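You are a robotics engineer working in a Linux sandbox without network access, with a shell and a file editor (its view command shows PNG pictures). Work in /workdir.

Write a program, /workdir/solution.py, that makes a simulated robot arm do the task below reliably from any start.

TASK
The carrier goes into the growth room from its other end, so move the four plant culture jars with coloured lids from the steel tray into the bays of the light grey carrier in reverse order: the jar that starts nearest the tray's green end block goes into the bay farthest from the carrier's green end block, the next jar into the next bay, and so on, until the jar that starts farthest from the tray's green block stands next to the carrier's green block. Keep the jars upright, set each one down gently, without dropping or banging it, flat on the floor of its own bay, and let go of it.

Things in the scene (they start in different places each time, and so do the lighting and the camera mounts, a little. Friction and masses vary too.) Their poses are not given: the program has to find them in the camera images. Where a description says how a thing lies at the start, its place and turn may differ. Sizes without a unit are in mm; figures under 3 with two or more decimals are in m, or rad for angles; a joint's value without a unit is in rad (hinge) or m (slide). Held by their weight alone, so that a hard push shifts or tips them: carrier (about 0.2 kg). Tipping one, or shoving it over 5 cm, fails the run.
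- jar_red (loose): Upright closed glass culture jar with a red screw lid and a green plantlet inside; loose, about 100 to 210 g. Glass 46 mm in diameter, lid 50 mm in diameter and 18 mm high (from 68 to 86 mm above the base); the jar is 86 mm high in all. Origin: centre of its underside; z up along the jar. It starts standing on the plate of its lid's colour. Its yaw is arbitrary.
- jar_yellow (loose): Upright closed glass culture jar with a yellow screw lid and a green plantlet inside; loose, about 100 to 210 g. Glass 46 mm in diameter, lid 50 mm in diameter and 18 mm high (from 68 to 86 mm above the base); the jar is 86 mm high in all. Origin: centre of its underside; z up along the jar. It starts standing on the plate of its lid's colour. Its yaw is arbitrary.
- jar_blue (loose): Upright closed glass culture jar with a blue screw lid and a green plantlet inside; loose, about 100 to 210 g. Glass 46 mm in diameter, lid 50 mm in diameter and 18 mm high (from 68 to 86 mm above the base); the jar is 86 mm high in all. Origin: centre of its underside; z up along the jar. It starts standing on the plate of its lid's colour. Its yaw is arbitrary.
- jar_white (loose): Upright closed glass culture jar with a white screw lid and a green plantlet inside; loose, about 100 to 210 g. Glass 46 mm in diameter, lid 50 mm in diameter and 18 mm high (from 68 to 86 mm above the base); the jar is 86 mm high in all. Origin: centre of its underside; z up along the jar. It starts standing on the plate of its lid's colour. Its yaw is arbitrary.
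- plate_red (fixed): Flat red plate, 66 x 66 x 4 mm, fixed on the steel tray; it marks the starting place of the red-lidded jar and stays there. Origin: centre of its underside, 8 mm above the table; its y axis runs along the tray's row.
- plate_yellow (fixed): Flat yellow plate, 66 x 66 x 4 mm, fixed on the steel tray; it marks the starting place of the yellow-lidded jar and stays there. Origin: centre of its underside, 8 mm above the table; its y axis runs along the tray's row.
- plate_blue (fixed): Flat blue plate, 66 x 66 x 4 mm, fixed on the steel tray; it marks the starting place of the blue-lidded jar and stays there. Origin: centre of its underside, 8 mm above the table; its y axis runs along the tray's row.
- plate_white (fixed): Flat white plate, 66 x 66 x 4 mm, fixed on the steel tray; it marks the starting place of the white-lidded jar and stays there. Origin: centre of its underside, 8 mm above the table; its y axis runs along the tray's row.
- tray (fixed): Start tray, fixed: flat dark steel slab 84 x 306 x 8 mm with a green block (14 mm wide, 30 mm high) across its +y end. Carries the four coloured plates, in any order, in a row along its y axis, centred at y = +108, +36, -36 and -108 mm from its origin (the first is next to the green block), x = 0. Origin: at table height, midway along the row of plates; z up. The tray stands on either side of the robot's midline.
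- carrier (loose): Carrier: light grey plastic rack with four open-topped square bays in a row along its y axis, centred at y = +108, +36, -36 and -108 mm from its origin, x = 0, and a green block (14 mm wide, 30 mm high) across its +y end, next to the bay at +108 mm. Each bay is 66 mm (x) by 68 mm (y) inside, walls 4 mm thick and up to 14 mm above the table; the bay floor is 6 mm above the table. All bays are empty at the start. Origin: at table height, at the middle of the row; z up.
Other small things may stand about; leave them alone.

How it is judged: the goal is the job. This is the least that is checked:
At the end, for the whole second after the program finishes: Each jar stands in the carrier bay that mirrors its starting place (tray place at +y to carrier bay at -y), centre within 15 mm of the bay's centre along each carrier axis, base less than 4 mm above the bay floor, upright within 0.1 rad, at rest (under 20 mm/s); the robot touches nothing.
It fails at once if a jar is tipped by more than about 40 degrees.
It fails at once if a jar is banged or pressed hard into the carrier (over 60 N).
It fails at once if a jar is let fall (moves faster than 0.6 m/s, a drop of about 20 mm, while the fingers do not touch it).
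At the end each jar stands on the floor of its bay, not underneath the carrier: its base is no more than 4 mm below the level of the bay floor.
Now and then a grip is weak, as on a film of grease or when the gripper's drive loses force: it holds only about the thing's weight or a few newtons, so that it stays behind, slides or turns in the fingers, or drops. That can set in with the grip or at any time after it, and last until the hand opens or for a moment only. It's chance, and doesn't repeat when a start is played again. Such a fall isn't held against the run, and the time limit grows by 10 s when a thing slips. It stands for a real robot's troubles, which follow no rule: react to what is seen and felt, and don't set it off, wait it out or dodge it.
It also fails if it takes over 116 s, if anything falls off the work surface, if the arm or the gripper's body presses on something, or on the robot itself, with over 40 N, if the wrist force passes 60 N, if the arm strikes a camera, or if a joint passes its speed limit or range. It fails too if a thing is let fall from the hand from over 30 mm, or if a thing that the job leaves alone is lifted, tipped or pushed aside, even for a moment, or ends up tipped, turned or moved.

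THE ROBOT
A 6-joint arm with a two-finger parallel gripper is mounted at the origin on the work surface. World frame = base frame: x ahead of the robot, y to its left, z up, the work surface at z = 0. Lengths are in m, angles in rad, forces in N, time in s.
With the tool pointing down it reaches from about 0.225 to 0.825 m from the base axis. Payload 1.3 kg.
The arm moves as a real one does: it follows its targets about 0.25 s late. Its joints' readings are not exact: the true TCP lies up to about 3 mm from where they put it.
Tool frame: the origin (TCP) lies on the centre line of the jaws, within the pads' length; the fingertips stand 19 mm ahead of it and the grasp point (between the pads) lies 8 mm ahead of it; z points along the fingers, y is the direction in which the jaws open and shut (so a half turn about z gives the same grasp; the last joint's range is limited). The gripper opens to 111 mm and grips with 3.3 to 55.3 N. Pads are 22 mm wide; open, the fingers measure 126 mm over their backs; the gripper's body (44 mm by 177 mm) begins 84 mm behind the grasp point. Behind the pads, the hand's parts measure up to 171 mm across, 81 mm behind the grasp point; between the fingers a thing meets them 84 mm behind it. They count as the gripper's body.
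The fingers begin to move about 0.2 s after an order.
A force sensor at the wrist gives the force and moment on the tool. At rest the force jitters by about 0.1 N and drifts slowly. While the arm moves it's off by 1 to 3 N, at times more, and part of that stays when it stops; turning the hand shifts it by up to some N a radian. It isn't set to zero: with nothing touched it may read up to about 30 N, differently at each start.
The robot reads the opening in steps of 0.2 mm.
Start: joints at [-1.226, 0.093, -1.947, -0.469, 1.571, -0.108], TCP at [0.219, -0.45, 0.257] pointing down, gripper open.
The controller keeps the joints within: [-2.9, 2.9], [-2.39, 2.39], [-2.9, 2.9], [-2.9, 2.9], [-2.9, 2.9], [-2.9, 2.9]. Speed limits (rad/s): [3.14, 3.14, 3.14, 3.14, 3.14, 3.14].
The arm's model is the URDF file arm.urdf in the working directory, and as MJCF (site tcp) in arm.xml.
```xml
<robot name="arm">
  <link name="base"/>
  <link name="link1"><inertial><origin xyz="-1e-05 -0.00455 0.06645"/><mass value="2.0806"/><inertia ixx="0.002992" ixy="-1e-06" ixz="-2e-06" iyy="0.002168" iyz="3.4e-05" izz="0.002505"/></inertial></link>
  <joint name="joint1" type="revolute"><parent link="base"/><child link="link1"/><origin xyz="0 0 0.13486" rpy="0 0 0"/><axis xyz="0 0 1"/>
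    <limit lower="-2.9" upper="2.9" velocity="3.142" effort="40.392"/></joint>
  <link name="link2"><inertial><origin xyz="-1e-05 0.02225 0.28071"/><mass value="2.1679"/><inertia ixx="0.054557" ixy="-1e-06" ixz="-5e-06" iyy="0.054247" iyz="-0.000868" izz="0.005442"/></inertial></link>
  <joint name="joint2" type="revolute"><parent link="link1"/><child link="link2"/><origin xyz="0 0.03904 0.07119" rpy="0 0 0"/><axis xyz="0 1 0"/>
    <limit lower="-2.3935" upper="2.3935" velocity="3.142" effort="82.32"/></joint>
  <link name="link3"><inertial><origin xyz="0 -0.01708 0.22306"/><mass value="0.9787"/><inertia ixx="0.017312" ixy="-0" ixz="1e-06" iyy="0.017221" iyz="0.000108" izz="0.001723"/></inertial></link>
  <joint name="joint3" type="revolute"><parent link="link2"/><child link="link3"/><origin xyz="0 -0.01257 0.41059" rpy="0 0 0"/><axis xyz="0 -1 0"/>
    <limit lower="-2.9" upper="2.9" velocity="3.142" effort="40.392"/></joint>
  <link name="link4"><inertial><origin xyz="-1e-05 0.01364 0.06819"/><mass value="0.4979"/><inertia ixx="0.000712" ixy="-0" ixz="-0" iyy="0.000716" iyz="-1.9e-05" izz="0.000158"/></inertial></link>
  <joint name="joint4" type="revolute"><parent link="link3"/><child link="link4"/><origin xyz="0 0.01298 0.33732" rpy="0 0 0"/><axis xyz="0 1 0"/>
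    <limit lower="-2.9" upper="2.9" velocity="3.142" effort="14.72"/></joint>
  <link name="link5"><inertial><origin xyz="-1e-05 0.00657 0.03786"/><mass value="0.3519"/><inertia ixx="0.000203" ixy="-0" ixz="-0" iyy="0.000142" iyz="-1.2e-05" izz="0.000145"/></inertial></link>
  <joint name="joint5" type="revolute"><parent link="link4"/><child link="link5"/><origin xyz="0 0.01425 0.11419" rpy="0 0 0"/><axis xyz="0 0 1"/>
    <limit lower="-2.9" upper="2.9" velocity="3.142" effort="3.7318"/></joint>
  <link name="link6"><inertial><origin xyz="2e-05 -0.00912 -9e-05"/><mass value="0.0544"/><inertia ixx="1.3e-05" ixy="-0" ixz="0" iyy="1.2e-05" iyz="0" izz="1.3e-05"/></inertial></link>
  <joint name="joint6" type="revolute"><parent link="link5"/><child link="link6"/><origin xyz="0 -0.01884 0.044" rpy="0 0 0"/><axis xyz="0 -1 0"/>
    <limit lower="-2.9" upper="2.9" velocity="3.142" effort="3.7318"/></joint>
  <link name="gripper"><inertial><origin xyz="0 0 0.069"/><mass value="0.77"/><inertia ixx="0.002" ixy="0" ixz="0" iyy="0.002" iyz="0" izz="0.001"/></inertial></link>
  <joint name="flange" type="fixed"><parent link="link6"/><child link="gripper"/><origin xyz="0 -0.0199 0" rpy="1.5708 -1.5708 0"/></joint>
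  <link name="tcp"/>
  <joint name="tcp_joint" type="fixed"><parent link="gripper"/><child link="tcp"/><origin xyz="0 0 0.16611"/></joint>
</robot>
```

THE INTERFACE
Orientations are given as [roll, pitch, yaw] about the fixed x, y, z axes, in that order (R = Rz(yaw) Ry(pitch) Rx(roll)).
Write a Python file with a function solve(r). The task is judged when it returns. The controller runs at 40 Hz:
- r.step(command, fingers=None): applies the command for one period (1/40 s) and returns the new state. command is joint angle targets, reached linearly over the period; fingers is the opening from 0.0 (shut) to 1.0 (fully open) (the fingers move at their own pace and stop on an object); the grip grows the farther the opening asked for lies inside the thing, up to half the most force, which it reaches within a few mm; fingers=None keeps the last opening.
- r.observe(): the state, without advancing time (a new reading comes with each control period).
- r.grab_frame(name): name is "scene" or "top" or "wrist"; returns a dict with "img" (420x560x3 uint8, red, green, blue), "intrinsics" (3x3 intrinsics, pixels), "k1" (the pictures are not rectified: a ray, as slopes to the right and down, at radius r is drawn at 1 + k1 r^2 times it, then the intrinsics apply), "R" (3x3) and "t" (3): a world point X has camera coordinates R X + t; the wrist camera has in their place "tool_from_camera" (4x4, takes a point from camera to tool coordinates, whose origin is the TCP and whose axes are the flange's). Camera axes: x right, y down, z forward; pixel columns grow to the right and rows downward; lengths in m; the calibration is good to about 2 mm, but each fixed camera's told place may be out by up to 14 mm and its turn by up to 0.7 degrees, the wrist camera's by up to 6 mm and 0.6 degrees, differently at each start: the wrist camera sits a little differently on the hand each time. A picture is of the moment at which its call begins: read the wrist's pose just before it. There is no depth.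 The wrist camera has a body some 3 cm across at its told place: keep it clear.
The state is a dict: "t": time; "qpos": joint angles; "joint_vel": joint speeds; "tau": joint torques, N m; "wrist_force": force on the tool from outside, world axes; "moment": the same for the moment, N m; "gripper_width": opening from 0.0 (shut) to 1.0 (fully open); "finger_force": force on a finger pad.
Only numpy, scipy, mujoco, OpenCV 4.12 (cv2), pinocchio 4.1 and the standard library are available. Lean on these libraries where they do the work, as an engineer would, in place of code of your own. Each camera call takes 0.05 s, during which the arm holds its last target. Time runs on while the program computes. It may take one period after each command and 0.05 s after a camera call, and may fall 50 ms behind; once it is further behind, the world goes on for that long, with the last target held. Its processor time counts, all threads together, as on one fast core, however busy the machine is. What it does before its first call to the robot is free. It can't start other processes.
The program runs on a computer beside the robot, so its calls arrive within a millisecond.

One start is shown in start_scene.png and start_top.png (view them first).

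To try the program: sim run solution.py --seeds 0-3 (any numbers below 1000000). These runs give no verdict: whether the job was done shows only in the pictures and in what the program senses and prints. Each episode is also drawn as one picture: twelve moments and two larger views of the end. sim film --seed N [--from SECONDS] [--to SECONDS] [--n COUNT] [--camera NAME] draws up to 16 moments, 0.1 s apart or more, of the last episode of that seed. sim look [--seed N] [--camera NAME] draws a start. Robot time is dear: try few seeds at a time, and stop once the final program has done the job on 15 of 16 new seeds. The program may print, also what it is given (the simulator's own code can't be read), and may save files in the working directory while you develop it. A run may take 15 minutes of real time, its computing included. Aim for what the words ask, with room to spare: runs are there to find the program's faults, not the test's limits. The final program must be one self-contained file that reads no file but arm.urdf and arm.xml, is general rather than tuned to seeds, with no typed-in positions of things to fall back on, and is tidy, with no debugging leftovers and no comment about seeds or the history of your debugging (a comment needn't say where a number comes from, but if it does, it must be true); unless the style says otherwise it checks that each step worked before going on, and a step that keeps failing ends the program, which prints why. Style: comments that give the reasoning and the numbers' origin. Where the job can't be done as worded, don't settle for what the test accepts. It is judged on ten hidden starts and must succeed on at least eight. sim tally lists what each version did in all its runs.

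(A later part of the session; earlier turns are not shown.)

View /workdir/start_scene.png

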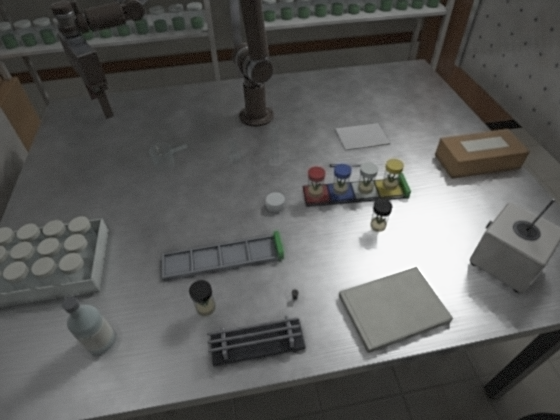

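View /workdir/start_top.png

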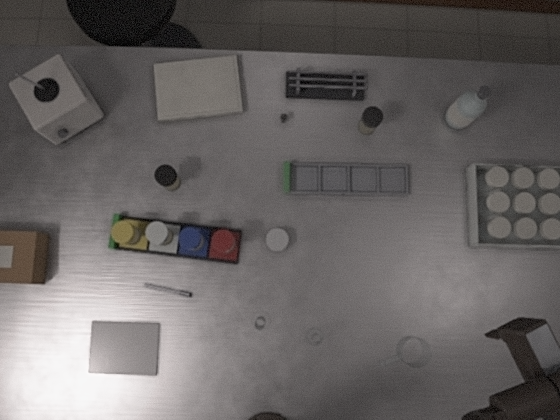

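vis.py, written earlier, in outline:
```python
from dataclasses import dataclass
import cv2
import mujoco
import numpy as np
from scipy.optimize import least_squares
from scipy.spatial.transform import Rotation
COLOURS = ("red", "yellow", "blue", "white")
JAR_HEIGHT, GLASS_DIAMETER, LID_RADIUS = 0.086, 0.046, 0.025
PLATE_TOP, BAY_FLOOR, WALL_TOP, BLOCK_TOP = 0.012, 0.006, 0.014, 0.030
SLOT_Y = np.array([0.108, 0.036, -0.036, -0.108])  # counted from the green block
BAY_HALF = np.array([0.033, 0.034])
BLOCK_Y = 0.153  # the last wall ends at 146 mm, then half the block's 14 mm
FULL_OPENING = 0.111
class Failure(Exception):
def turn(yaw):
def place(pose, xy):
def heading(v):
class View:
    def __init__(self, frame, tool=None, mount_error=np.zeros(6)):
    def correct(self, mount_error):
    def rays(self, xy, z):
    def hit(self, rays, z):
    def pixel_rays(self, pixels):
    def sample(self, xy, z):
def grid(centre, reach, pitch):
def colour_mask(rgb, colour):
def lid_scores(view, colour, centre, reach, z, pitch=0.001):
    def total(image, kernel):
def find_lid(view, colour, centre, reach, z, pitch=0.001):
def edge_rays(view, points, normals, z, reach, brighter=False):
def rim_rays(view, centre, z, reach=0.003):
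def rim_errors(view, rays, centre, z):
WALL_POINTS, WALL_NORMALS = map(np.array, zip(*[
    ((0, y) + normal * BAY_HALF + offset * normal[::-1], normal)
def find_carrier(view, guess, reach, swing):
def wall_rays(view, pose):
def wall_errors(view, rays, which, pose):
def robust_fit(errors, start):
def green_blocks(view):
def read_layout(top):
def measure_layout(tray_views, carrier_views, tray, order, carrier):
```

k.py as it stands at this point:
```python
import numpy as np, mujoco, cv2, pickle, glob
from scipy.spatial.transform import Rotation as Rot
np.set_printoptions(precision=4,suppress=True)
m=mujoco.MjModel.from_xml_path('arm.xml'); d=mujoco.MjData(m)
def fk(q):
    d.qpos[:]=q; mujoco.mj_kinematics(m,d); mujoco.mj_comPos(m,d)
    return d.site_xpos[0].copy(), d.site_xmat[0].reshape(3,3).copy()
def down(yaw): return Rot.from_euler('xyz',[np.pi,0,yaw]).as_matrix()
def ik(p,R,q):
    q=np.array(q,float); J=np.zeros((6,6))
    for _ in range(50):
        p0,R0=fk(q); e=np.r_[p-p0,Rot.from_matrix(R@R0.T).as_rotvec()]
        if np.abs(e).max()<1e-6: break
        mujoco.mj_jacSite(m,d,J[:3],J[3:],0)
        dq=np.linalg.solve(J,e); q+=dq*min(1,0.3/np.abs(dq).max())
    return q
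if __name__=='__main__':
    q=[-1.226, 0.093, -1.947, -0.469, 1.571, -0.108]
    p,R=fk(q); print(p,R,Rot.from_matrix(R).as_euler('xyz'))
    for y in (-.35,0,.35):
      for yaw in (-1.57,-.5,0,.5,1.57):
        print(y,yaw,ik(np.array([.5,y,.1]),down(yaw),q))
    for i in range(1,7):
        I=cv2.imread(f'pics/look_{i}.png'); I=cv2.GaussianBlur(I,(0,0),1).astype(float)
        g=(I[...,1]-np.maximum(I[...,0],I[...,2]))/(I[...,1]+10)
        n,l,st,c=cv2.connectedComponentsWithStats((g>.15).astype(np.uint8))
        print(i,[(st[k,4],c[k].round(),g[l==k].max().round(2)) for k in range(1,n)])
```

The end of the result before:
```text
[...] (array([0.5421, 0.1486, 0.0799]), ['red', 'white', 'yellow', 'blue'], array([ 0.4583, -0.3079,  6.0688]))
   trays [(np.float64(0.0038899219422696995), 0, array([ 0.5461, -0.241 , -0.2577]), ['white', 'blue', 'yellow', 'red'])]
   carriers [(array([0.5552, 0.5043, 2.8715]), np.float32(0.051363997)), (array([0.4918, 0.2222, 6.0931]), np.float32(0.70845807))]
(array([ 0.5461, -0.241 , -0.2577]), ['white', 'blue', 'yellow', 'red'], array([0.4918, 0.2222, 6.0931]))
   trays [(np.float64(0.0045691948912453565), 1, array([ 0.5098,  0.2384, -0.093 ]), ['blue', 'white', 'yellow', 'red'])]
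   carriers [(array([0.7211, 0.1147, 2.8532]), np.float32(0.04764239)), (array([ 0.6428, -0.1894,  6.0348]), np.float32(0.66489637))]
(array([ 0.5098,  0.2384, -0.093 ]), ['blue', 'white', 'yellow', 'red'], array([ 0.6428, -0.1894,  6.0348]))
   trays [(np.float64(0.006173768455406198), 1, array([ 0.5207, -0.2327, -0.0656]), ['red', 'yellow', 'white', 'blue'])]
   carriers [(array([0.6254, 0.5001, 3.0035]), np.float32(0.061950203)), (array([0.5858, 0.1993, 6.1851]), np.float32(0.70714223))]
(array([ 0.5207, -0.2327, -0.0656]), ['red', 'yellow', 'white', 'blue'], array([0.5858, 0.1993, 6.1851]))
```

```bash
cd /workdir; cat > t3.py <<'E'
import vis,pickle,glob,time,cv2,numpy as np,sys
from vis import *
from k import fk
vis.DEBUG=False
for fn in sorted(glob.glob('data/s_*')):
  o=pickle.load(open(fn,'rb'))
  tray,order,car=read_layout(View(o['top']))
  V=[View(f,fk(s['qpos'])) for s,f in o['w'][:6]]
  tv,cv=(V[:3],V[3:]) if tray[1]<car[1] else (V[3:],V[:3])
  me,car,jars=measure_layout(tv,cv,tray,order,car)
  for j,c in zip(jars,order):
    R=[rim_rays(v,j,.098) for v in tv]
    print(c,[(len(r),(1000*np.median(rim_errors(v,r,j,.098))).round(2)) for v,r in zip(tv,R)])
    P=np.vstack([v.hit(r,.098) for v,r in zip(tv,R)])
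    print('    ',1000*(robust_fit(lambda x:np.linalg.norm(P-x[:2],axis=1)-x[2],np.r_[j,.025])-np.r_[j,0]))
E
python3 t3.py
```

```text
red [(17, np.float64(0.75)), (33, np.float64(-0.0)), (32, np.float64(-0.25))]
     [-0.2559  0.7691 24.3491]
white [(43, np.float64(-0.0)), (36, np.float64(0.0)), (34, np.float64(0.0))]
     [-0.0124  0.0237 24.9931]
yellow [(32, np.float64(0.25)), (37, np.float64(0.0)), (35, np.float64(-0.25))]
     [-0.0775 -0.059  24.9953]
blue [(33, np.float64(-0.25)), (33, np.float64(-0.0)), (38, np.float64(0.25))]
     [ 0.0041 -0.022  24.9688]
blue [(33, np.float64(-0.5)), (31, np.float64(-0.25)), (39, np.float64(0.75))]
     [-0.1289  0.9771 24.2259]
red [(34, np.float64(-0.0)), (35, np.float64(-0.25)), (38, np.float64(0.0))]
     [-0.0407  0.0266 24.8807]
white [(39, np.float64(0.0)), (35, np.float64(-0.25)), (30, np.float64(0.38))]
     [ 0.009  -0.0174 25.0444]
yellow [(22, np.float64(0.0)), (32, np.float64(-0.0)), (33, np.float64(-0.0))]
     [ 0.0011 -0.0186 25.0003]
```

```bash
cd /workdir; cat > t4.py <<'E'
import vis,pickle,glob,time,cv2,numpy as np,sys
from vis import *
from k import fk
vis.DEBUG=False
rows=[]
for fn in sorted(glob.glob('data/s_*')):
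  o=pickle.load(open(fn,'rb'))
  tray,order,car=read_layout(View(o['top']))
  V=[View(f,fk(s['qpos'])) for s,f in o['w'][:6]]
  tv,cv=(V[:3],V[3:]) if tray[1]<car[1] else (V[3:],V[:3])
  me,car,jars=measure_layout(tv,cv,tray,order,car)
  row=[]
  for j in jars[[0,3]]:
   for v in tv:
    I=v.sample(grid(j,.04,.00025),.098)[0][...,::-1].astype(np.uint8).copy()
    cv2.circle(I,(160,160),100,(255,0,255),1)
    for p in v.hit(rim_rays(v,j,.098),.098): cv2.circle(I,tuple(np.rint((p-j)/.00025+160).astype(int)),2,(0,255,0),-1)
    row.append(I)
  rows.append(np.hstack(row))
cv2.imwrite('m.png',np.vstack(rows))
E
python3 t4.py
```

View /workdir/m.png

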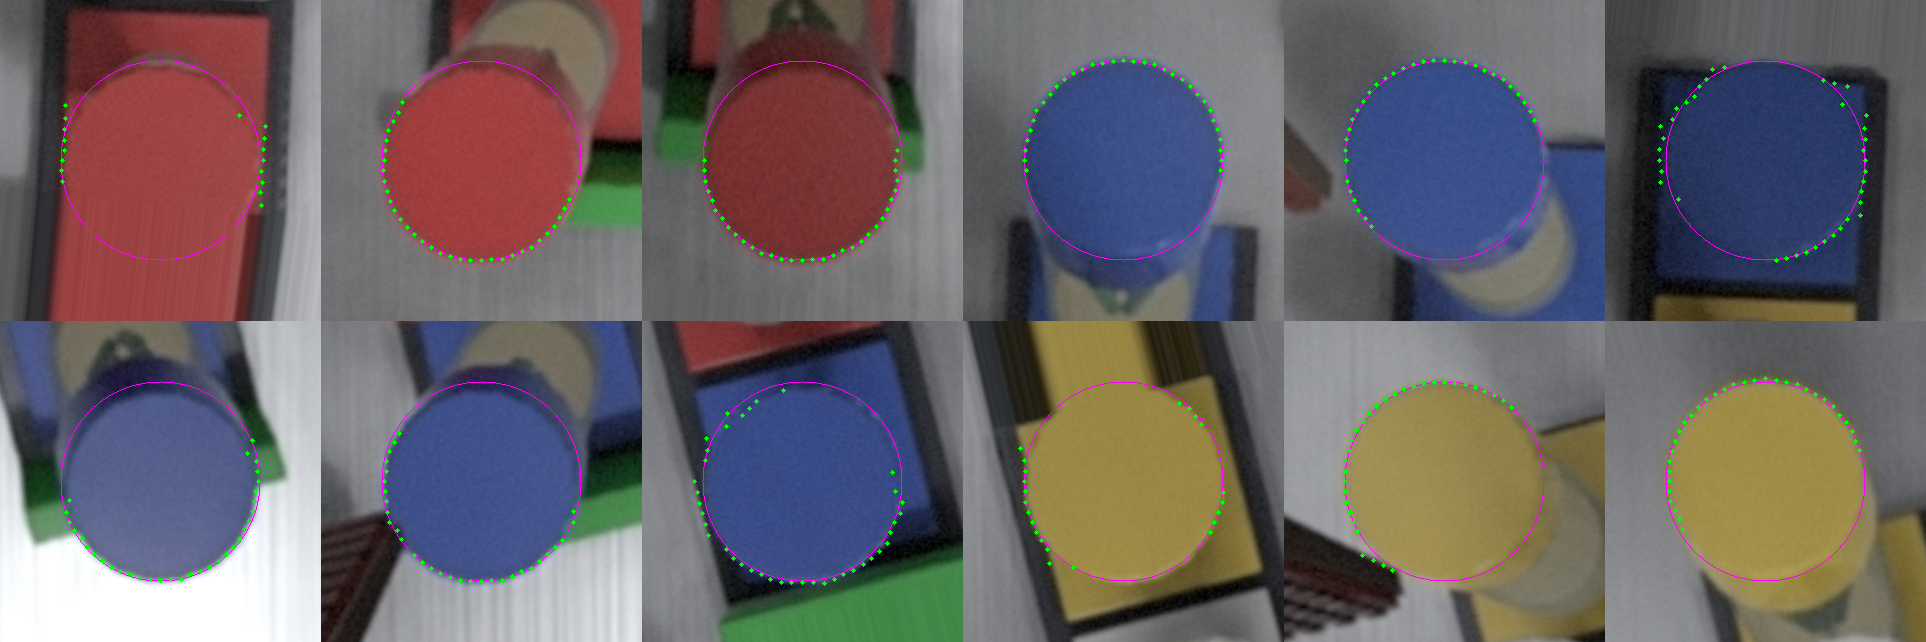

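```bash
cd /workdir; cat > mot.py <<'E'


# ---------------------------------------------------------------------------- motion

PERIOD = 1 / 40
GRIP_HEIGHT = 0.033
CARRY_Z = 0.155
SURVEY_Z = 0.22
OPEN = 0.075


class Arm:
    """Straight-line moves of the TCP with the tool pointing down."""

    def __init__(self, robot, model):
        self.robot, self.model, self.data = robot, model, mujoco.MjData(model)
        self.state = robot.observe()
        self.q = np.array(self.state["qpos"])
        position, R = self.forward(self.q)
        self.target = np.r_[position, heading(R[:, 0])]  # x, y, z, yaw
        self.mount_error = np.zeros(6)

    def forward(self, q):
        self.data.qpos[:] = q
        mujoco.mj_kinematics(self.model, self.data)
        return self.data.site("tcp").xpos.copy(), self.data.site("tcp").xmat.reshape(3, 3).copy()

    def inverse(self, target):
        """Newton's method from the last command, which keeps the elbow and wrist as they are."""
        goal = Rotation.from_euler("xyz", [np.pi, 0, target[3]]).as_matrix()
        q, jacobian = self.q.copy(), np.zeros((6, 6))
        for _ in range(20):
            position, R = self.forward(q)
            error = np.r_[target[:3] - position, cv2.Rodrigues(goal @ R.T)[0].ravel()]
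            if np.abs(error).max() < 2e-5 and (np.abs(q) < self.model.jnt_range[:, 1]).all():
                return q
            mujoco.mj_comPos(self.model, self.data)
            mujoco.mj_jacSite(self.model, self.data, jacobian[:3], jacobian[3:], self.model.site("tcp").id)
            q += np.linalg.solve(jacobian, error)
        raise Failure(f"the arm cannot reach {np.round(target, 3)}")

    @property
    def position(self):
        return self.forward(self.state["qpos"])[0]

    @property
    def opening(self):
        return self.state["gripper_width"] * FULL_OPENING

    def step(self, target):
        self.q, self.target = self.inverse(target), np.array(target)
        self.state = self.robot.step(self.q)

    def fingers(self, opening):
        self.state = self.robot.step(self.q, opening / FULL_OPENING)

    def hold(self, seconds):
        forces = []
        for _ in range(round(seconds / PERIOD)):
            self.state = self.robot.step(self.q)
            forces.append(self.state["wrist_force"][2])
        return np.mean(forces)

    def settle(self):
        for _ in range(40):
            self.hold(PERIOD)
            if np.abs(self.state["qpos"] - self.q).max() < 0.002 and np.abs(self.state["joint_vel"]).max() < 0.01:
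                return

    def move(self, xy=None, z=None, yaw=None, speed=0.45, accel=1.2, stop=None):
        start, goal = self.target, self.target.copy()
        for index, value in ((slice(0, 2), xy), (2, z), (3, yaw)):
            if value is not None:
                goal[index] = value
        length, angle = np.linalg.norm((goal - start)[:3]), abs(goal[3] - start[3])
        seconds = max(1.875 * length / speed, np.sqrt(5.77 * length / accel), 1.875 * angle / 2.0, PERIOD)
        steps = int(np.ceil(seconds / PERIOD))
        for u in np.arange(1, steps + 1) / steps:
            self.step(start + (goal - start) * u ** 3 * (10 - 15 * u + 6 * u * u))
            if stop and stop():
                return False
        return True

    def hand_yaw(self, xy, direction):
        options = direction + np.pi * np.arange(-4, 5)
        options = options[np.abs(options - heading(xy)) < 2.7]
        return options[np.abs(options - self.target[3]).argmin()]

    def look(self):
        self.settle()
        tool = self.forward(self.robot.observe()["qpos"])
        return View(self.robot.grab_frame("wrist"), tool, self.mount_error)


def survey(arm, rack):
    bearing = heading(rack[:2])
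    middle = bearing + (rack[2] - bearing + np.pi / 2) % np.pi - np.pi / 2
    yaws = np.clip(middle + np.array([-1, 0, 1]) * np.pi / 2, bearing - 2.7, bearing + 2.7)
    views = []
    for yaw in yaws if arm.target[3] < middle else yaws[::-1]:
        arm.move(rack[:2], SURVEY_Z, yaw)
        views.append(arm.look())
    return views


def solve(r):
    arm = Arm(r, mujoco.MjModel.from_xml_path("arm.xml"))
    tray, order, carrier = read_layout(View(r.grab_frame("top")))
    if tray[1] < carrier[1]:
        tv = survey(arm, tray); cv = survey(arm, carrier)
    else:
        cv = survey(arm, carrier); tv = survey(arm, tray)
    arm.mount_error, carrier, jars = measure_layout(tv, cv, tray, order, carrier)
    print(arm.state['t'], arm.mount_error, carrier, jars, order)
    arm.fingers(OPEN)
    for k in range(4):
        arm.move(jars[k], CARRY_Z, arm.hand_yaw(jars[k], tray[2] + np.pi / 2))
        v = arm.look(); print('hover', find_lid(v, order[k], jars[k], .01, .098) - jars[k])
        arm.move(z=PLATE_TOP + GRIP_HEIGHT, speed=.2)
        arm.look(); f0 = arm.hold(.1)
        arm.fingers(.036); arm.hold(1.0)
        print('grip', arm.state['t'], arm.opening, arm.state['finger_force'])
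        arm.look()
        arm.move(z=CARRY_Z, speed=.2)
        arm.look(); print('weight', arm.hold(.1) - f0)
        bay = place(carrier, (0, SLOT_Y[3 - k]))
        arm.move(bay, None, arm.hand_yaw(bay, carrier[2] + np.pi / 2), speed=.35, accel=.8)
        arm.look()
        arm.move(z=BAY_FLOOR + GRIP_HEIGHT + .016, speed=.2)
        arm.settle(); f0 = arm.hold(.1)
        while arm.target[2] > BAY_FLOOR + GRIP_HEIGHT - .008 and arm.state['wrist_force'][2] - f0 < 4:
            arm.step(arm.target - [0, 0, .008 * PERIOD, 0])
        print('touch', arm.state['t'], arm.position[2], arm.target[2])
        arm.step(np.r_[arm.target[:2], arm.position[2], arm.target[3]])
        arm.look()
        arm.fingers(OPEN); arm.hold(.8)
        arm.move(z=CARRY_Z, speed=.25)
        v = arm.look(); print('placed', (find_lid(v, order[k], bay, .02, .092) - bay) @ turn(carrier[2]))
E
cat > rec.py <<'E'

DEBUG = False
import pickle as _p, time as _t
_solve = solve
class _Rec:
    def __init__(s, r): s.r = r; s.log = []; s.frames = []; s.fg = 1.0
    def observe(s): return s.r.observe()
    def step(s, q, fingers=None):
        st = s.r.step(q, fingers)
        if fingers is not None: s.fg = fingers
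        s.log.append((q, s.fg, st)); return st
    def grab_frame(s, n):
        st = s.r.observe(); f = s.r.grab_frame(n); s.frames.append((n, st, f)); return f
def solve(r):
    np.set_printoptions(precision=4, suppress=True)
    rr = _Rec(r)
    try: _solve(rr)
    finally:
        name = 'data/r_%d.pkl' % int(_t.time() * 1000); print(name)
        _p.dump((rr.log, rr.frames), open(name, 'wb'))
E
cat vis.py mot.py rec.py > dev.py; sim run dev.py --seeds 0-1
```

```text
seed 0: ran (81.33 s, 0.35 s of it while the program computed)
  peaks (forces smoothed over 0.04 s; joint_speed as a share of its limit): {'wrist_N': 5.6, 'joint_speed': 0.6}
  printed:
    12.9917 [ 0.0017 -0.0023  0.001  -0.0073  0.0065  0.0008] [0.5747 0.1882 0.1312] [[ 0.5777 -0.1436]
     [ 0.5503 -0.2164]
     [ 0.5311 -0.2851]
     [ 0.5122 -0.3548]] ['red', 'blue', 'yellow', 'white']
    hover [-0.001  0.   ]
    grip 17.825 0.045538768898488124 27.618618164851796
    weight -1.3332822073658228
    touch 25.3 0.03902545016275352 0.03560000000000011
    placed [0.0011 0.0009]
    hover [-0.001  0.001]
    grip 33.175 0.045538768898488124 27.639765897765756
    weight -1.3934961913368618
    touch 41.3 0.039071609596975226 0.03560000000000011
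    placed [ 0.001  -0.0001]
    hover [0.    0.002]
    grip 49.65 0.045538768898488124 27.65598412952386
    weight -2.287792436916579
    touch 58.45 0.0390869269455989 0.03560000000000011
    placed [0.0001 0.001 ]
    hover [0.    0.001]
    grip 67.1 0.045538768898488124 27.674841340631247
    weight -1.2018338539291662
    touch 76.65 0.03901502553257427 0.03540000000000011
    placed [0. 0.]
    data/r_1799224326925.pkl
seed 1: stopped at 29.77 s: the program stopped with an error, or used up its computing time (29.77 s, 0.32 s of it while the program computed)
  peaks (forces smoothed over 0.04 s; joint_speed as a share of its limit): {'wrist_N': 4.39, 'joint_speed': 0.6}
  printed:
    Traceback (most recent call last):
      File "/workdir/dev.py", line 469, in solve
        try: _solve(rr)
             ~~~~~~^^^^
      File "/workdir/dev.py", line 452, in solve
        v = arm.look(); print('placed', (find_lid(v, order[k], bay, .02, .092) - bay) @ turn(carrier[2]))
                                         ~~~~~~~~~~~~~~~~~~~~~~~~~~~~~~~~~~~~~~^~~~~
    TypeError: unsupported operand type(s) for -: 'NoneType' and 'float'
    12.9083 [ 0.0005  0.0045  0.0001 -0.0008  0.0081 -0.0002] [ 0.5475 -0.161   6.2232] [[0.4691 0.3355]
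     [0.4881 0.2677]
     [0.5064 0.1957]
     [0.5248 0.1353]] ['yellow', 'red', 'white', 'blue']
    hover [-0.001  0.001]
    grip 17.0917 0.045538768898488124 27.644407097250223
    weight -1.6442952148203904
    touch 27.0417 0.032768880789311505 0.03080000000000014
    data/r_1799224303377.pkl
seed 0 drawn, picture: /workdir/pics/film_5_0.png
seed 1 drawn, picture: /workdir/pics/film_5_1.png
2 run
```

```bash
cd /workdir; cat > pl.py <<'E'
import pickle,sys,cv2,numpy as np
from k import fk
log,fr=pickle.load(open(sys.argv[1],'rb'))
if len(sys.argv)>2 and sys.argv[2]=='f':
    idx=eval(sys.argv[3]); I=[]
    for i in idx:
        n,s,f=fr[i]; a=f['img'][...,::-1].copy(); cv2.putText(a,'%d t=%.1f z=%.3f'%(i,s['t'],fk(s['qpos'])[0][2]),(5,20),0,.7,(0,255,255),2); I.append(a)
    while len(I)%3: I.append(0*I[0])
    cv2.imwrite('m.png',np.vstack([np.hstack(I[k:k+3]) for k in range(0,len(I),3)]))
else:
    a,b,st=float(sys.argv[2]),float(sys.argv[3]),int(sys.argv[4])
    for q,fg,s in log[::st]:
        if a<=s['t']<=b: print('%.2f zc %.4f z %.4f w %.1f/%.1f ff %.1f'%(s['t'],fk(q)[0][2],fk(s['qpos'])[0][2],s['gripper_width']*111,fg*111,s['finger_force']),s['wrist_force'].round(1),s['moment'].round(3))
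E
python3 pl.py data/r_1799224303377.pkl 15.8 29.8 4; python3 pl.py data/r_1799224303377.pkl f 'range(7,14)'
```

View /workdir/m.png

View /workdir/pics/film_5_0.png

```text
15.84 zc 0.0450 z 0.0462 w 75.1/75.0 ff 0.0 [  1.7 -14.7  -6.8] [ 0.039 -0.006  0.026]
15.99 zc 0.0450 z 0.0455 w 75.1/75.0 ff 0.0 [  1.7 -14.7  -6.7] [ 0.046 -0.002  0.016]
16.09 zc 0.0450 z 0.0453 w 75.1/36.0 ff 0.0 [  1.5 -14.8  -6.7] [0.045 0.005 0.031]
16.19 zc 0.0450 z 0.0452 w 75.1/36.0 ff 0.0 [  1.7 -14.8  -6.6] [ 0.053 -0.001  0.027]
16.29 zc 0.0450 z 0.0451 w 73.9/36.0 ff 0.0 [  1.7 -14.6  -6.5] [ 0.031 -0.003  0.034]
16.39 zc 0.0450 z 0.0451 w 61.5/36.0 ff 0.0 [  1.6 -14.7  -6.6] [ 0.023 -0.005  0.037]
16.49 zc 0.0450 z 0.0450 w 46.1/36.0 ff 0.7 [  1.7 -14.8  -6.3] [-0.009  0.116  0.035]
16.59 zc 0.0450 z 0.0450 w 45.5/36.0 ff 27.6 [  1.5 -14.8  -6.4] [0.025 0.041 0.033]
16.69 zc 0.0450 z 0.0450 w 45.5/36.0 ff 27.6 [  1.6 -14.8  -6.3] [0.013 0.039 0.025]
16.79 zc 0.0450 z 0.0450 w 45.5/36.0 ff 27.6 [  1.5 -14.7  -6.3] [0.011 0.046 0.025]
16.89 zc 0.0450 z 0.0450 w 45.5/36.0 ff 27.6 [  1.6 -14.7  -6.4] [0.031 0.044 0.029]
16.99 zc 0.0450 z 0.0450 w 45.5/36.0 ff 27.6 [  1.5 -14.8  -6.4] [0.015 0.045 0.031]
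17.09 zc 0.0450 z 0.0450 w 45.5/36.0 ff 27.6 [  1.5 -14.8  -6.4] [0.009 0.04  0.028]
17.24 zc 0.0454 z 0.0450 w 45.5/36.0 ff 27.6 [  1.5 -14.7  -6.4] [0.012 0.036 0.033]
17.34 zc 0.0489 z 0.0450 w 45.5/36.0 ff 27.6 [  1.5 -14.8  -6.5] [0.018 0.039 0.034]
17.44 zc 0.0578 z 0.0450 w 45.5/36.0 ff 16.9 [  1.7 -14.6  -6.7] [ 0.075 -0.057  0.037]
17.54 zc 0.0721 z 0.0451 w 45.5/36.0 ff 16.2 [  2.1 -14.   -7.7] [ 0.064 -0.044  0.041]
17.64 zc 0.0902 z 0.0506 w 45.7/36.0 ff 16.2 [  1.3 -14.5  -9.4] [ 0.054 -0.012  0.033]
17.74 zc 0.1098 z 0.0638 w 45.7/36.0 ff 16.2 [  1.7 -13.1  -8.6] [ 0.07  -0.029  0.045]
17.84 zc 0.1279 z 0.0797 w 45.7/36.0 ff 16.2 [  2.4 -14.1  -8.3] [ 0.054 -0.022  0.031]
17.94 zc 0.1422 z 0.0971 w 45.7/36.0 ff 16.2 [  3.  -14.1  -8.7] [ 0.056 -0.02   0.042]
18.04 zc 0.1511 z 0.1138 w 45.7/36.0 ff 16.2 [  2.3 -13.8  -8.3] [ 0.044 -0.021  0.033]
18.14 zc 0.1546 z 0.1280 w 45.7/36.0 ff 16.2 [  2.4 -14.5  -7.9] [ 0.041 -0.031  0.048]
18.24 zc 0.1550 z 0.1381 w 45.7/36.0 ff 16.2 [  2.4 -14.4  -7.5] [ 0.036 -0.009  0.041]
18.34 zc 0.1550 z 0.1456 w 45.7/36.0 ff 16.2 [  2.4 -14.4  -7.7] [ 0.04  -0.02   0.034]
18.44 zc 0.1550 z 0.1499 w 45.7/36.0 ff 16.2 [  1.8 -14.4  -7.8] [ 0.045 -0.019  0.029]
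18.54 zc 0.1550 z 0.1521 w 45.7/36.0 ff 16.2 [  1.6 -14.7  -8. ] [ 0.038 -0.02   0.029]
18.64 zc 0.1550 z 0.1533 w 45.7/36.0 ff 16.2 [  2.1 -14.8  -8.2] [ 0.049 -0.009  0.028]
18.79 zc 0.1550 z 0.1543 w 45.7/36.0 ff 16.2 [  2.  -14.7  -8.4] [ 0.053 -0.008  0.028]
18.89 zc 0.1550 z 0.1546 w 45.7/36.0 ff 16.2 [  2.1 -14.9  -8.3] [ 0.054 -0.006  0.046]
18.99 zc 0.1550 z 0.1548 w 45.7/36.0 ff 16.2 [  2.2 -14.9  -8.4] [ 0.043 -0.009  0.048]
19.09 zc 0.1550 z 0.1549 w 45.7/36.0 ff 16.2 [  2.1 -15.   -8.4] [ 0.046 -0.007  0.047]
19.19 zc 0.1550 z 0.1552 w 45.7/36.0 ff 16.2 [  2.1 -15.   -8.4] [ 0.023 -0.002  0.042]
19.29 zc 0.1550 z 0.1560 w 45.7/36.0 ff 16.2 [  2.4 -14.8  -8.8] [ 0.041 -0.003  0.039]
19.39 zc 0.1550 z 0.1576 w 45.7/36.0 ff 16.2 [  2.9 -14.9  -8.2] [ 0.071 -0.052  0.042]
19.49 zc 0.1550 z 0.1572 w 45.7/36.0 ff 16.2 [  1.9 -14.6  -8.1] [ 0.061 -0.013  0.034]
19.59 zc 0.1550 z 0.1562 w 45.7/36.0 ff 16.2 [  1.6 -14.7  -8.4] [ 0.072 -0.011  0.036]
19.69 zc 0.1550 z 0.1558 w 45.7/36.0 ff 16.2 [  1.2 -14.9  -7.9] [0.066 0.002 0.031]
19.79 zc 0.1550 z 0.1555 w 45.7/36.0 ff 16.2 [  3.  -15.5  -8.1] [ 0.068 -0.015  0.044]
19.89 zc 0.1550 z 0.1554 w 45.7/36.0 ff 16.2 [  1.9 -13.7  -8. ] [ 0.061 -0.011  0.043]
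19.99 zc 0.1550 z 0.1555 w 45.7/36.0 ff 16.2 [  1.3 -14.8  -8.4] [ 0.059 -0.007  0.053]
20.09 zc 0.1550 z 0.1556 w 45.7/36.0 ff 16.2 [  1.2 -13.9  -8.9] [ 0.074 -0.02   0.042]
20.19 zc 0.1550 z 0.1557 w 45.7/36.0 ff 16.2 [  1.3 -13.5  -7.1] [ 0.062 -0.023  0.042]
20.29 zc 0.1550 z 0.1558 w 45.7/36.0 ff 16.2 [  2.  -14.   -8.7] [ 0.064 -0.022  0.04 ]
20.39 zc 0.1550 z 0.1559 w 45.7/36.0 ff 16.2 [  1.8 -15.4  -8.1] [ 0.066 -0.013  0.041]
20.49 zc 0.1550 z 0.1559 w 45.7/36.0 ff 16.2 [  1.9 -14.6  -9.3] [ 0.048 -0.018  0.071]
20.59 zc 0.1550 z 0.1559 w 45.7/36.0 ff 16.2 [  1.2 -16.1  -8.5] [ 0.04  -0.035  0.077]
20.69 zc 0.1550 z 0.1559 w 45.7/36.0 ff 16.2 [  1.8 -14.9  -7.5] [ 0.045 -0.057  0.064]
20.79 zc 0.1550 z 0.1559 w 45.7/36.0 ff 16.2 [  1.5 -14.5  -7.3] [ 0.038 -0.055  0.077]
20.89 zc 0.1550 z 0.1573 w 45.7/36.0 ff 16.2 [  0.4 -17.6  -8.3] [ 0.034 -0.016  0.071]
20.99 zc 0.1550 z 0.1582 w 45.7/36.0 ff 16.2 [  1.4 -14.8  -8.7] [ 0.033 -0.022  0.088]
21.09 zc 0.1550 z 0.1583 w 45.7/36.0 ff 16.2 [  1.4 -15.7  -8.5] [ 0.02  -0.035  0.089]
21.19 zc 0.1550 z 0.1584 w 45.7/36.0 ff 16.2 [  0.8 -14.7  -9.7] [ 0.033 -0.037  0.088]
21.29 zc 0.1550 z 0.1585 w 45.7/36.0 ff 16.2 [  2.1 -14.4  -8.7] [ 0.039 -0.044  0.086]
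21.39 zc 0.1550 z 0.1585 w 45.7/36.0 ff 16.2 [  0.8 -15.3  -8.3] [ 0.033 -0.055  0.086]
21.49 zc 0.1550 z 0.1585 w 45.7/36.0 ff 16.2 [  1.1 -15.4  -9. ] [ 0.034 -0.057  0.081]
21.59 zc 0.1550 z 0.1584 w 45.7/36.0 ff 16.2 [  0.6 -15.4  -8.2] [ 0.042 -0.027  0.093]
21.69 zc 0.1550 z 0.1577 w 45.7/36.0 ff 16.2 [  1.5 -15.1  -7.4] [ 0.023 -0.062  0.097]
21.79 zc 0.1550 z 0.1566 w 45.7/36.0 ff 16.2 [  1.6 -14.7  -8. ] [ 0.027 -0.06   0.11 ]
21.89 zc 0.1550 z 0.1558 w 45.7/36.0 ff 16.2 [  0.5 -15.9  -8.1] [-0.007 -0.045  0.095]
21.99 zc 0.1550 z 0.1553 w 45.7/36.0 ff 16.2 [  1.  -15.4  -8.4] [ 0.016 -0.052  0.11 ]
22.09 zc 0.1550 z 0.1550 w 45.7/36.0 ff 16.2 [  1.7 -14.8  -8.1] [ 0.016 -0.049  0.11 ]
22.19 zc 0.1550 z 0.1549 w 45.7/36.0 ff 16.2 [  1.2 -14.8  -8.4] [ 0.024 -0.047  0.1  ]
22.29 zc 0.1550 z 0.1549 w 45.7/36.0 ff 16.2 [  1.4 -15.   -8.1] [ 0.014 -0.041  0.101]
22.39 zc 0.1550 z 0.1549 w 45.7/36.0 ff 16.2 [  1.3 -14.8  -8.1] [ 0.012 -0.043  0.103]
22.54 zc 0.1546 z 0.1550 w 45.7/36.0 ff 16.2 [  1.2 -14.8  -8. ] [ 0.029 -0.025  0.108]
22.64 zc 0.1503 z 0.1549 w 45.7/36.0 ff 16.2 [  1.  -15.   -7.8] [ 0.035 -0.041  0.1  ]
22.74 zc 0.1401 z 0.1536 w 45.7/36.0 ff 16.2 [  1.1 -15.   -8.1] [ 0.038 -0.007  0.109]
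22.84 zc 0.1242 z 0.1512 w 45.7/36.0 ff 16.2 [  1.3 -14.5  -7.6] [ 0.036 -0.022  0.109]
22.94 zc 0.1050 z 0.1433 w 45.7/36.0 ff 16.2 [  1.5 -14.6  -6.3] [-0.    -0.067  0.101]
23.04 zc 0.0858 z 0.1279 w 45.7/36.0 ff 16.2 [  1.1 -14.8  -8.7] [ 0.048 -0.016  0.095]
23.14 zc 0.0699 z 0.1117 w 45.7/36.0 ff 16.2 [  1.2 -15.2  -8.9] [ 0.032 -0.045  0.104]
23.24 zc 0.0597 z 0.0944 w 45.7/36.0 ff 16.2 [  1.2 -15.   -8.1] [ 0.033 -0.041  0.115]
23.34 zc 0.0554 z 0.0794 w 45.7/36.0 ff 16.2 [  0.2 -15.1  -8.5] [ 0.036 -0.041  0.081]
23.44 zc 0.0550 z 0.0684 w 45.7/36.0 ff 16.2 [  1.2 -14.9  -8.8] [ 0.025 -0.042  0.1  ]
23.54 zc 0.0550 z 0.0618 w 45.7/36.0 ff 16.2 [  1.2 -14.6  -8.8] [ 0.038 -0.04   0.096]
23.64 zc 0.0550 z 0.0586 w 45.7/36.0 ff 16.2 [  0.9 -14.9  -8.5] [ 0.03  -0.048  0.094]
23.74 zc 0.0550 z 0.0570 w 45.7/36.0 ff 16.2 [  1.2 -15.1  -8.4] [ 0.017 -0.038  0.105]
23.84 zc 0.0550 z 0.0562 w 45.7/36.0 ff 16.2 [  1.4 -15.1  -8.2] [ 0.016 -0.039  0.103]
23.94 zc 0.0550 z 0.0557 w 45.7/36.0 ff 16.2 [  1.6 -14.9  -8.3] [ 0.032 -0.036  0.1  ]
24.04 zc 0.0548 z 0.0554 w 45.7/36.0 ff 16.2 [  1.4 -14.8  -8.3] [ 0.014 -0.037  0.103]
24.14 zc 0.0540 z 0.0552 w 45.7/36.0 ff 16.2 [  1.2 -14.8  -8.3] [ 0.038 -0.051  0.099]
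24.24 zc 0.0532 z 0.0548 w 45.7/36.0 ff 16.2 [  1.3 -15.   -8.2] [ 0.036 -0.05   0.11 ]
24.34 zc 0.0524 z 0.0542 w 45.7/36.0 ff 16.2 [  1.3 -15.3  -8.2] [ 0.028 -0.042  0.105]
24.44 zc 0.0516 z 0.0534 w 45.7/36.0 ff 16.2 [  1.2 -14.9  -8.3] [ 0.029 -0.034  0.105]
24.54 zc 0.0508 z 0.0527 w 45.7/36.0 ff 16.2 [  1.4 -15.   -8.5] [ 0.031 -0.041  0.096]
24.64 zc 0.0500 z 0.0519 w 45.7/36.0 ff 16.2 [  1.4 -14.8  -8.5] [ 0.033 -0.046  0.1  ]
24.74 zc 0.0492 z 0.0511 w 45.7/36.0 ff 16.2 [  1.5 -14.7  -8.4] [ 0.04  -0.038  0.097]
24.84 zc 0.0484 z 0.0503 w 45.7/36.0 ff 16.2 [  1.1 -14.9  -8.2] [ 0.017 -0.038  0.109]
24.94 zc 0.0476 z 0.0495 w 45.7/36.0 ff 16.2 [  1.4 -14.8  -8.4] [ 0.027 -0.043  0.111]
25.04 zc 0.0468 z 0.0487 w 45.7/36.0 ff 16.2 [  1.4 -14.9  -8.1] [ 0.02  -0.04   0.108]
25.14 zc 0.0460 z 0.0479 w 45.7/36.0 ff 16.2 [  1.6 -14.8  -8. ] [ 0.035 -0.046  0.111]
25.24 zc 0.0452 z 0.0471 w 45.7/36.0 ff 16.2 [  1.3 -14.9  -7.9] [ 0.033 -0.037  0.098]
25.34 zc 0.0444 z 0.0463 w 45.7/36.0 ff 16.2 [  1.3 -14.7  -8.1] [ 0.035 -0.042  0.108]
25.44 zc 0.0436 z 0.0455 w 45.7/36.0 ff 16.2 [  1.2 -14.9  -8.1] [ 0.037 -0.045  0.1  ]
25.54 zc 0.0428 z 0.0447 w 45.7/36.0 ff 16.2 [  1.3 -15.   -8.5] [ 0.027 -0.042  0.107]
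25.64 zc 0.0420 z 0.0439 w 45.7/36.0 ff 16.2 [  1.4 -15.   -8.2] [ 0.029 -0.039  0.099]
25.74 zc 0.0412 z 0.0431 w 45.7/36.0 ff 16.2 [  1.5 -15.   -8.3] [ 0.028 -0.041  0.111]
25.84 zc 0.0404 z 0.0423 w 45.7/36.0 ff 16.2 [  1.6 -14.6  -8.1] [ 0.032 -0.041  0.087]
25.94 zc 0.0396 z 0.0415 w 45.7/36.0 ff 16.2 [  1.4 -14.8  -8.1] [ 0.036 -0.044  0.106]
26.04 zc 0.0388 z 0.0407 w 45.7/36.0 ff 16.2 [  1.5 -15.   -8.2] [ 0.033 -0.052  0.106]
26.14 zc 0.0380 z 0.0403 w 45.7/36.0 ff 16.2 [  1.2 -15.3  -7.4] [ 0.059 -0.016  0.104]
26.24 zc 0.0372 z 0.0399 w 45.7/36.0 ff 16.2 [  1.2 -14.9  -6.4] [0.062 0.072 0.109]
26.34 zc 0.0364 z 0.0395 w 45.7/36.0 ff 16.2 [  1.2 -14.7  -5.7] [0.068 0.07  0.089]
26.44 zc 0.0356 z 0.0387 w 45.5/36.0 ff 16.2 [  0.8 -15.   -5.5] [0.035 0.067 0.109]
26.54 zc 0.0348 z 0.0378 w 45.5/36.0 ff 16.2 [  1.2 -15.3  -5.4] [ 0.02  -0.062  0.106]
26.64 zc 0.0340 z 0.0368 w 45.5/36.0 ff 16.2 [  1.7 -15.2  -5. ] [-0.017 -0.115  0.105]
26.74 zc 0.0332 z 0.0357 w 45.5/36.0 ff 16.2 [  1.5 -15.4  -4.9] [-0.012 -0.115  0.097]
26.84 zc 0.0324 z 0.0346 w 45.5/36.0 ff 16.2 [  1.4 -15.3  -4.9] [-0.009 -0.107  0.106]
26.94 zc 0.0316 z 0.0337 w 45.5/36.0 ff 16.2 [  1.5 -15.   -5. ] [-0.018 -0.104  0.108]
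27.04 zc 0.0308 z 0.0328 w 45.5/36.0 ff 16.2 [  1.5 -14.9  -4.9] [ 0.018 -0.101  0.102]
27.14 zc 0.0328 z 0.0320 w 45.5/36.0 ff 16.2 [  1.7 -15.2  -5.3] [ 0.019 -0.119  0.099]
27.24 zc 0.0328 z 0.0320 w 45.5/36.0 ff 16.2 [  1.7 -15.   -5.4] [ 0.031 -0.139  0.101]
27.34 zc 0.0328 z 0.0320 w 45.5/36.0 ff 16.2 [  1.7 -15.1  -5.7] [ 0.03  -0.146  0.101]
27.49 zc 0.0328 z 0.0319 w 45.5/75.0 ff 16.2 [  1.5 -15.1  -5.8] [ 0.041 -0.153  0.089]
27.59 zc 0.0328 z 0.0319 w 45.5/75.0 ff 16.2 [  1.6 -15.1  -5.8] [ 0.041 -0.157  0.098]
27.69 zc 0.0328 z 0.0314 w 52.0/75.0 ff 12.5 [  1.3 -14.4  -5.5] [0.082 0.051 0.092]
27.79 zc 0.0328 z 0.0314 w 52.3/75.0 ff 27.6 [  1.3 -14.7  -7. ] [ 0.092 -0.013  0.086]
27.89 zc 0.0328 z 0.0314 w 52.3/75.0 ff 27.6 [  1.4 -14.7  -7.1] [ 0.088 -0.01   0.074]
27.99 zc 0.0328 z 0.0314 w 52.3/75.0 ff 27.6 [  1.4 -14.7  -7.1] [ 0.056 -0.02   0.078]
28.09 zc 0.0328 z 0.0314 w 52.3/75.0 ff 27.6 [  1.4 -14.7  -7.1] [ 0.085 -0.011  0.089]
28.19 zc 0.0328 z 0.0314 w 52.3/75.0 ff 27.6 [  1.4 -14.7  -7.1] [ 0.071 -0.009  0.082]
28.29 zc 0.0329 z 0.0314 w 52.3/75.0 ff 27.6 [  1.5 -14.8  -7.1] [ 0.059 -0.004  0.087]
28.39 zc 0.0368 z 0.0314 w 52.3/75.0 ff 27.6 [  1.5 -14.8  -7.1] [ 0.083 -0.013  0.082]
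28.49 zc 0.0482 z 0.0314 w 52.3/75.0 ff 27.6 [  2.8 -15.4  -7.7] [-0.047 -0.292  0.05 ]
28.59 zc 0.0671 z 0.0335 w 52.3/75.0 ff 27.5 [  1.2 -14.8 -10.6] [ 0.001 -0.081  0.077]
28.69 zc 0.0908 z 0.0439 w 52.3/75.0 ff 27.5 [  0.6 -15.8 -10.8] [-0.333  0.037  0.12 ]
28.79 zc 0.1151 z 0.0591 w 52.3/75.0 ff 27.5 [  1.5 -14.3 -10.2] [-0.21  -0.025  0.128]
28.89 zc 0.1355 z 0.0795 w 52.5/75.0 ff 27.5 [  1.6 -15.4  -9.6] [-0.228 -0.062  0.107]
28.99 zc 0.1489 z 0.1010 w 52.5/75.0 ff 27.5 [  1.6 -14.9  -9.4] [-0.22  -0.06   0.093]
29.09 zc 0.1544 z 0.1202 w 52.5/75.0 ff 27.5 [  1.3 -15.5 -10.5] [-0.194 -0.062  0.104]
29.19 zc 0.1550 z 0.1344 w 52.5/75.0 ff 27.5 [  0.6 -14.7  -9.5] [-0.192 -0.049  0.11 ]
29.29 zc 0.1550 z 0.1430 w 52.5/75.0 ff 27.5 [  0.7 -15.3 -10. ] [-0.198 -0.037  0.101]
29.39 zc 0.1550 z 0.1484 w 52.5/75.0 ff 27.5 [  1.2 -14.6 -10. ] [-0.195 -0.049  0.095]
29.49 zc 0.1550 z 0.1512 w 52.5/75.0 ff 27.5 [  1.2 -14.9 -10. ] [-0.224 -0.024  0.115]
29.59 zc 0.1550 z 0.1527 w 52.5/75.0 ff 27.5 [  1.8 -14.9 -10.1] [-0.215 -0.026  0.093]
29.69 zc 0.1550 z 0.1537 w 52.5/75.0 ff 27.5 [  1.4 -14.8 -10.3] [-0.23  -0.038  0.09 ]
```

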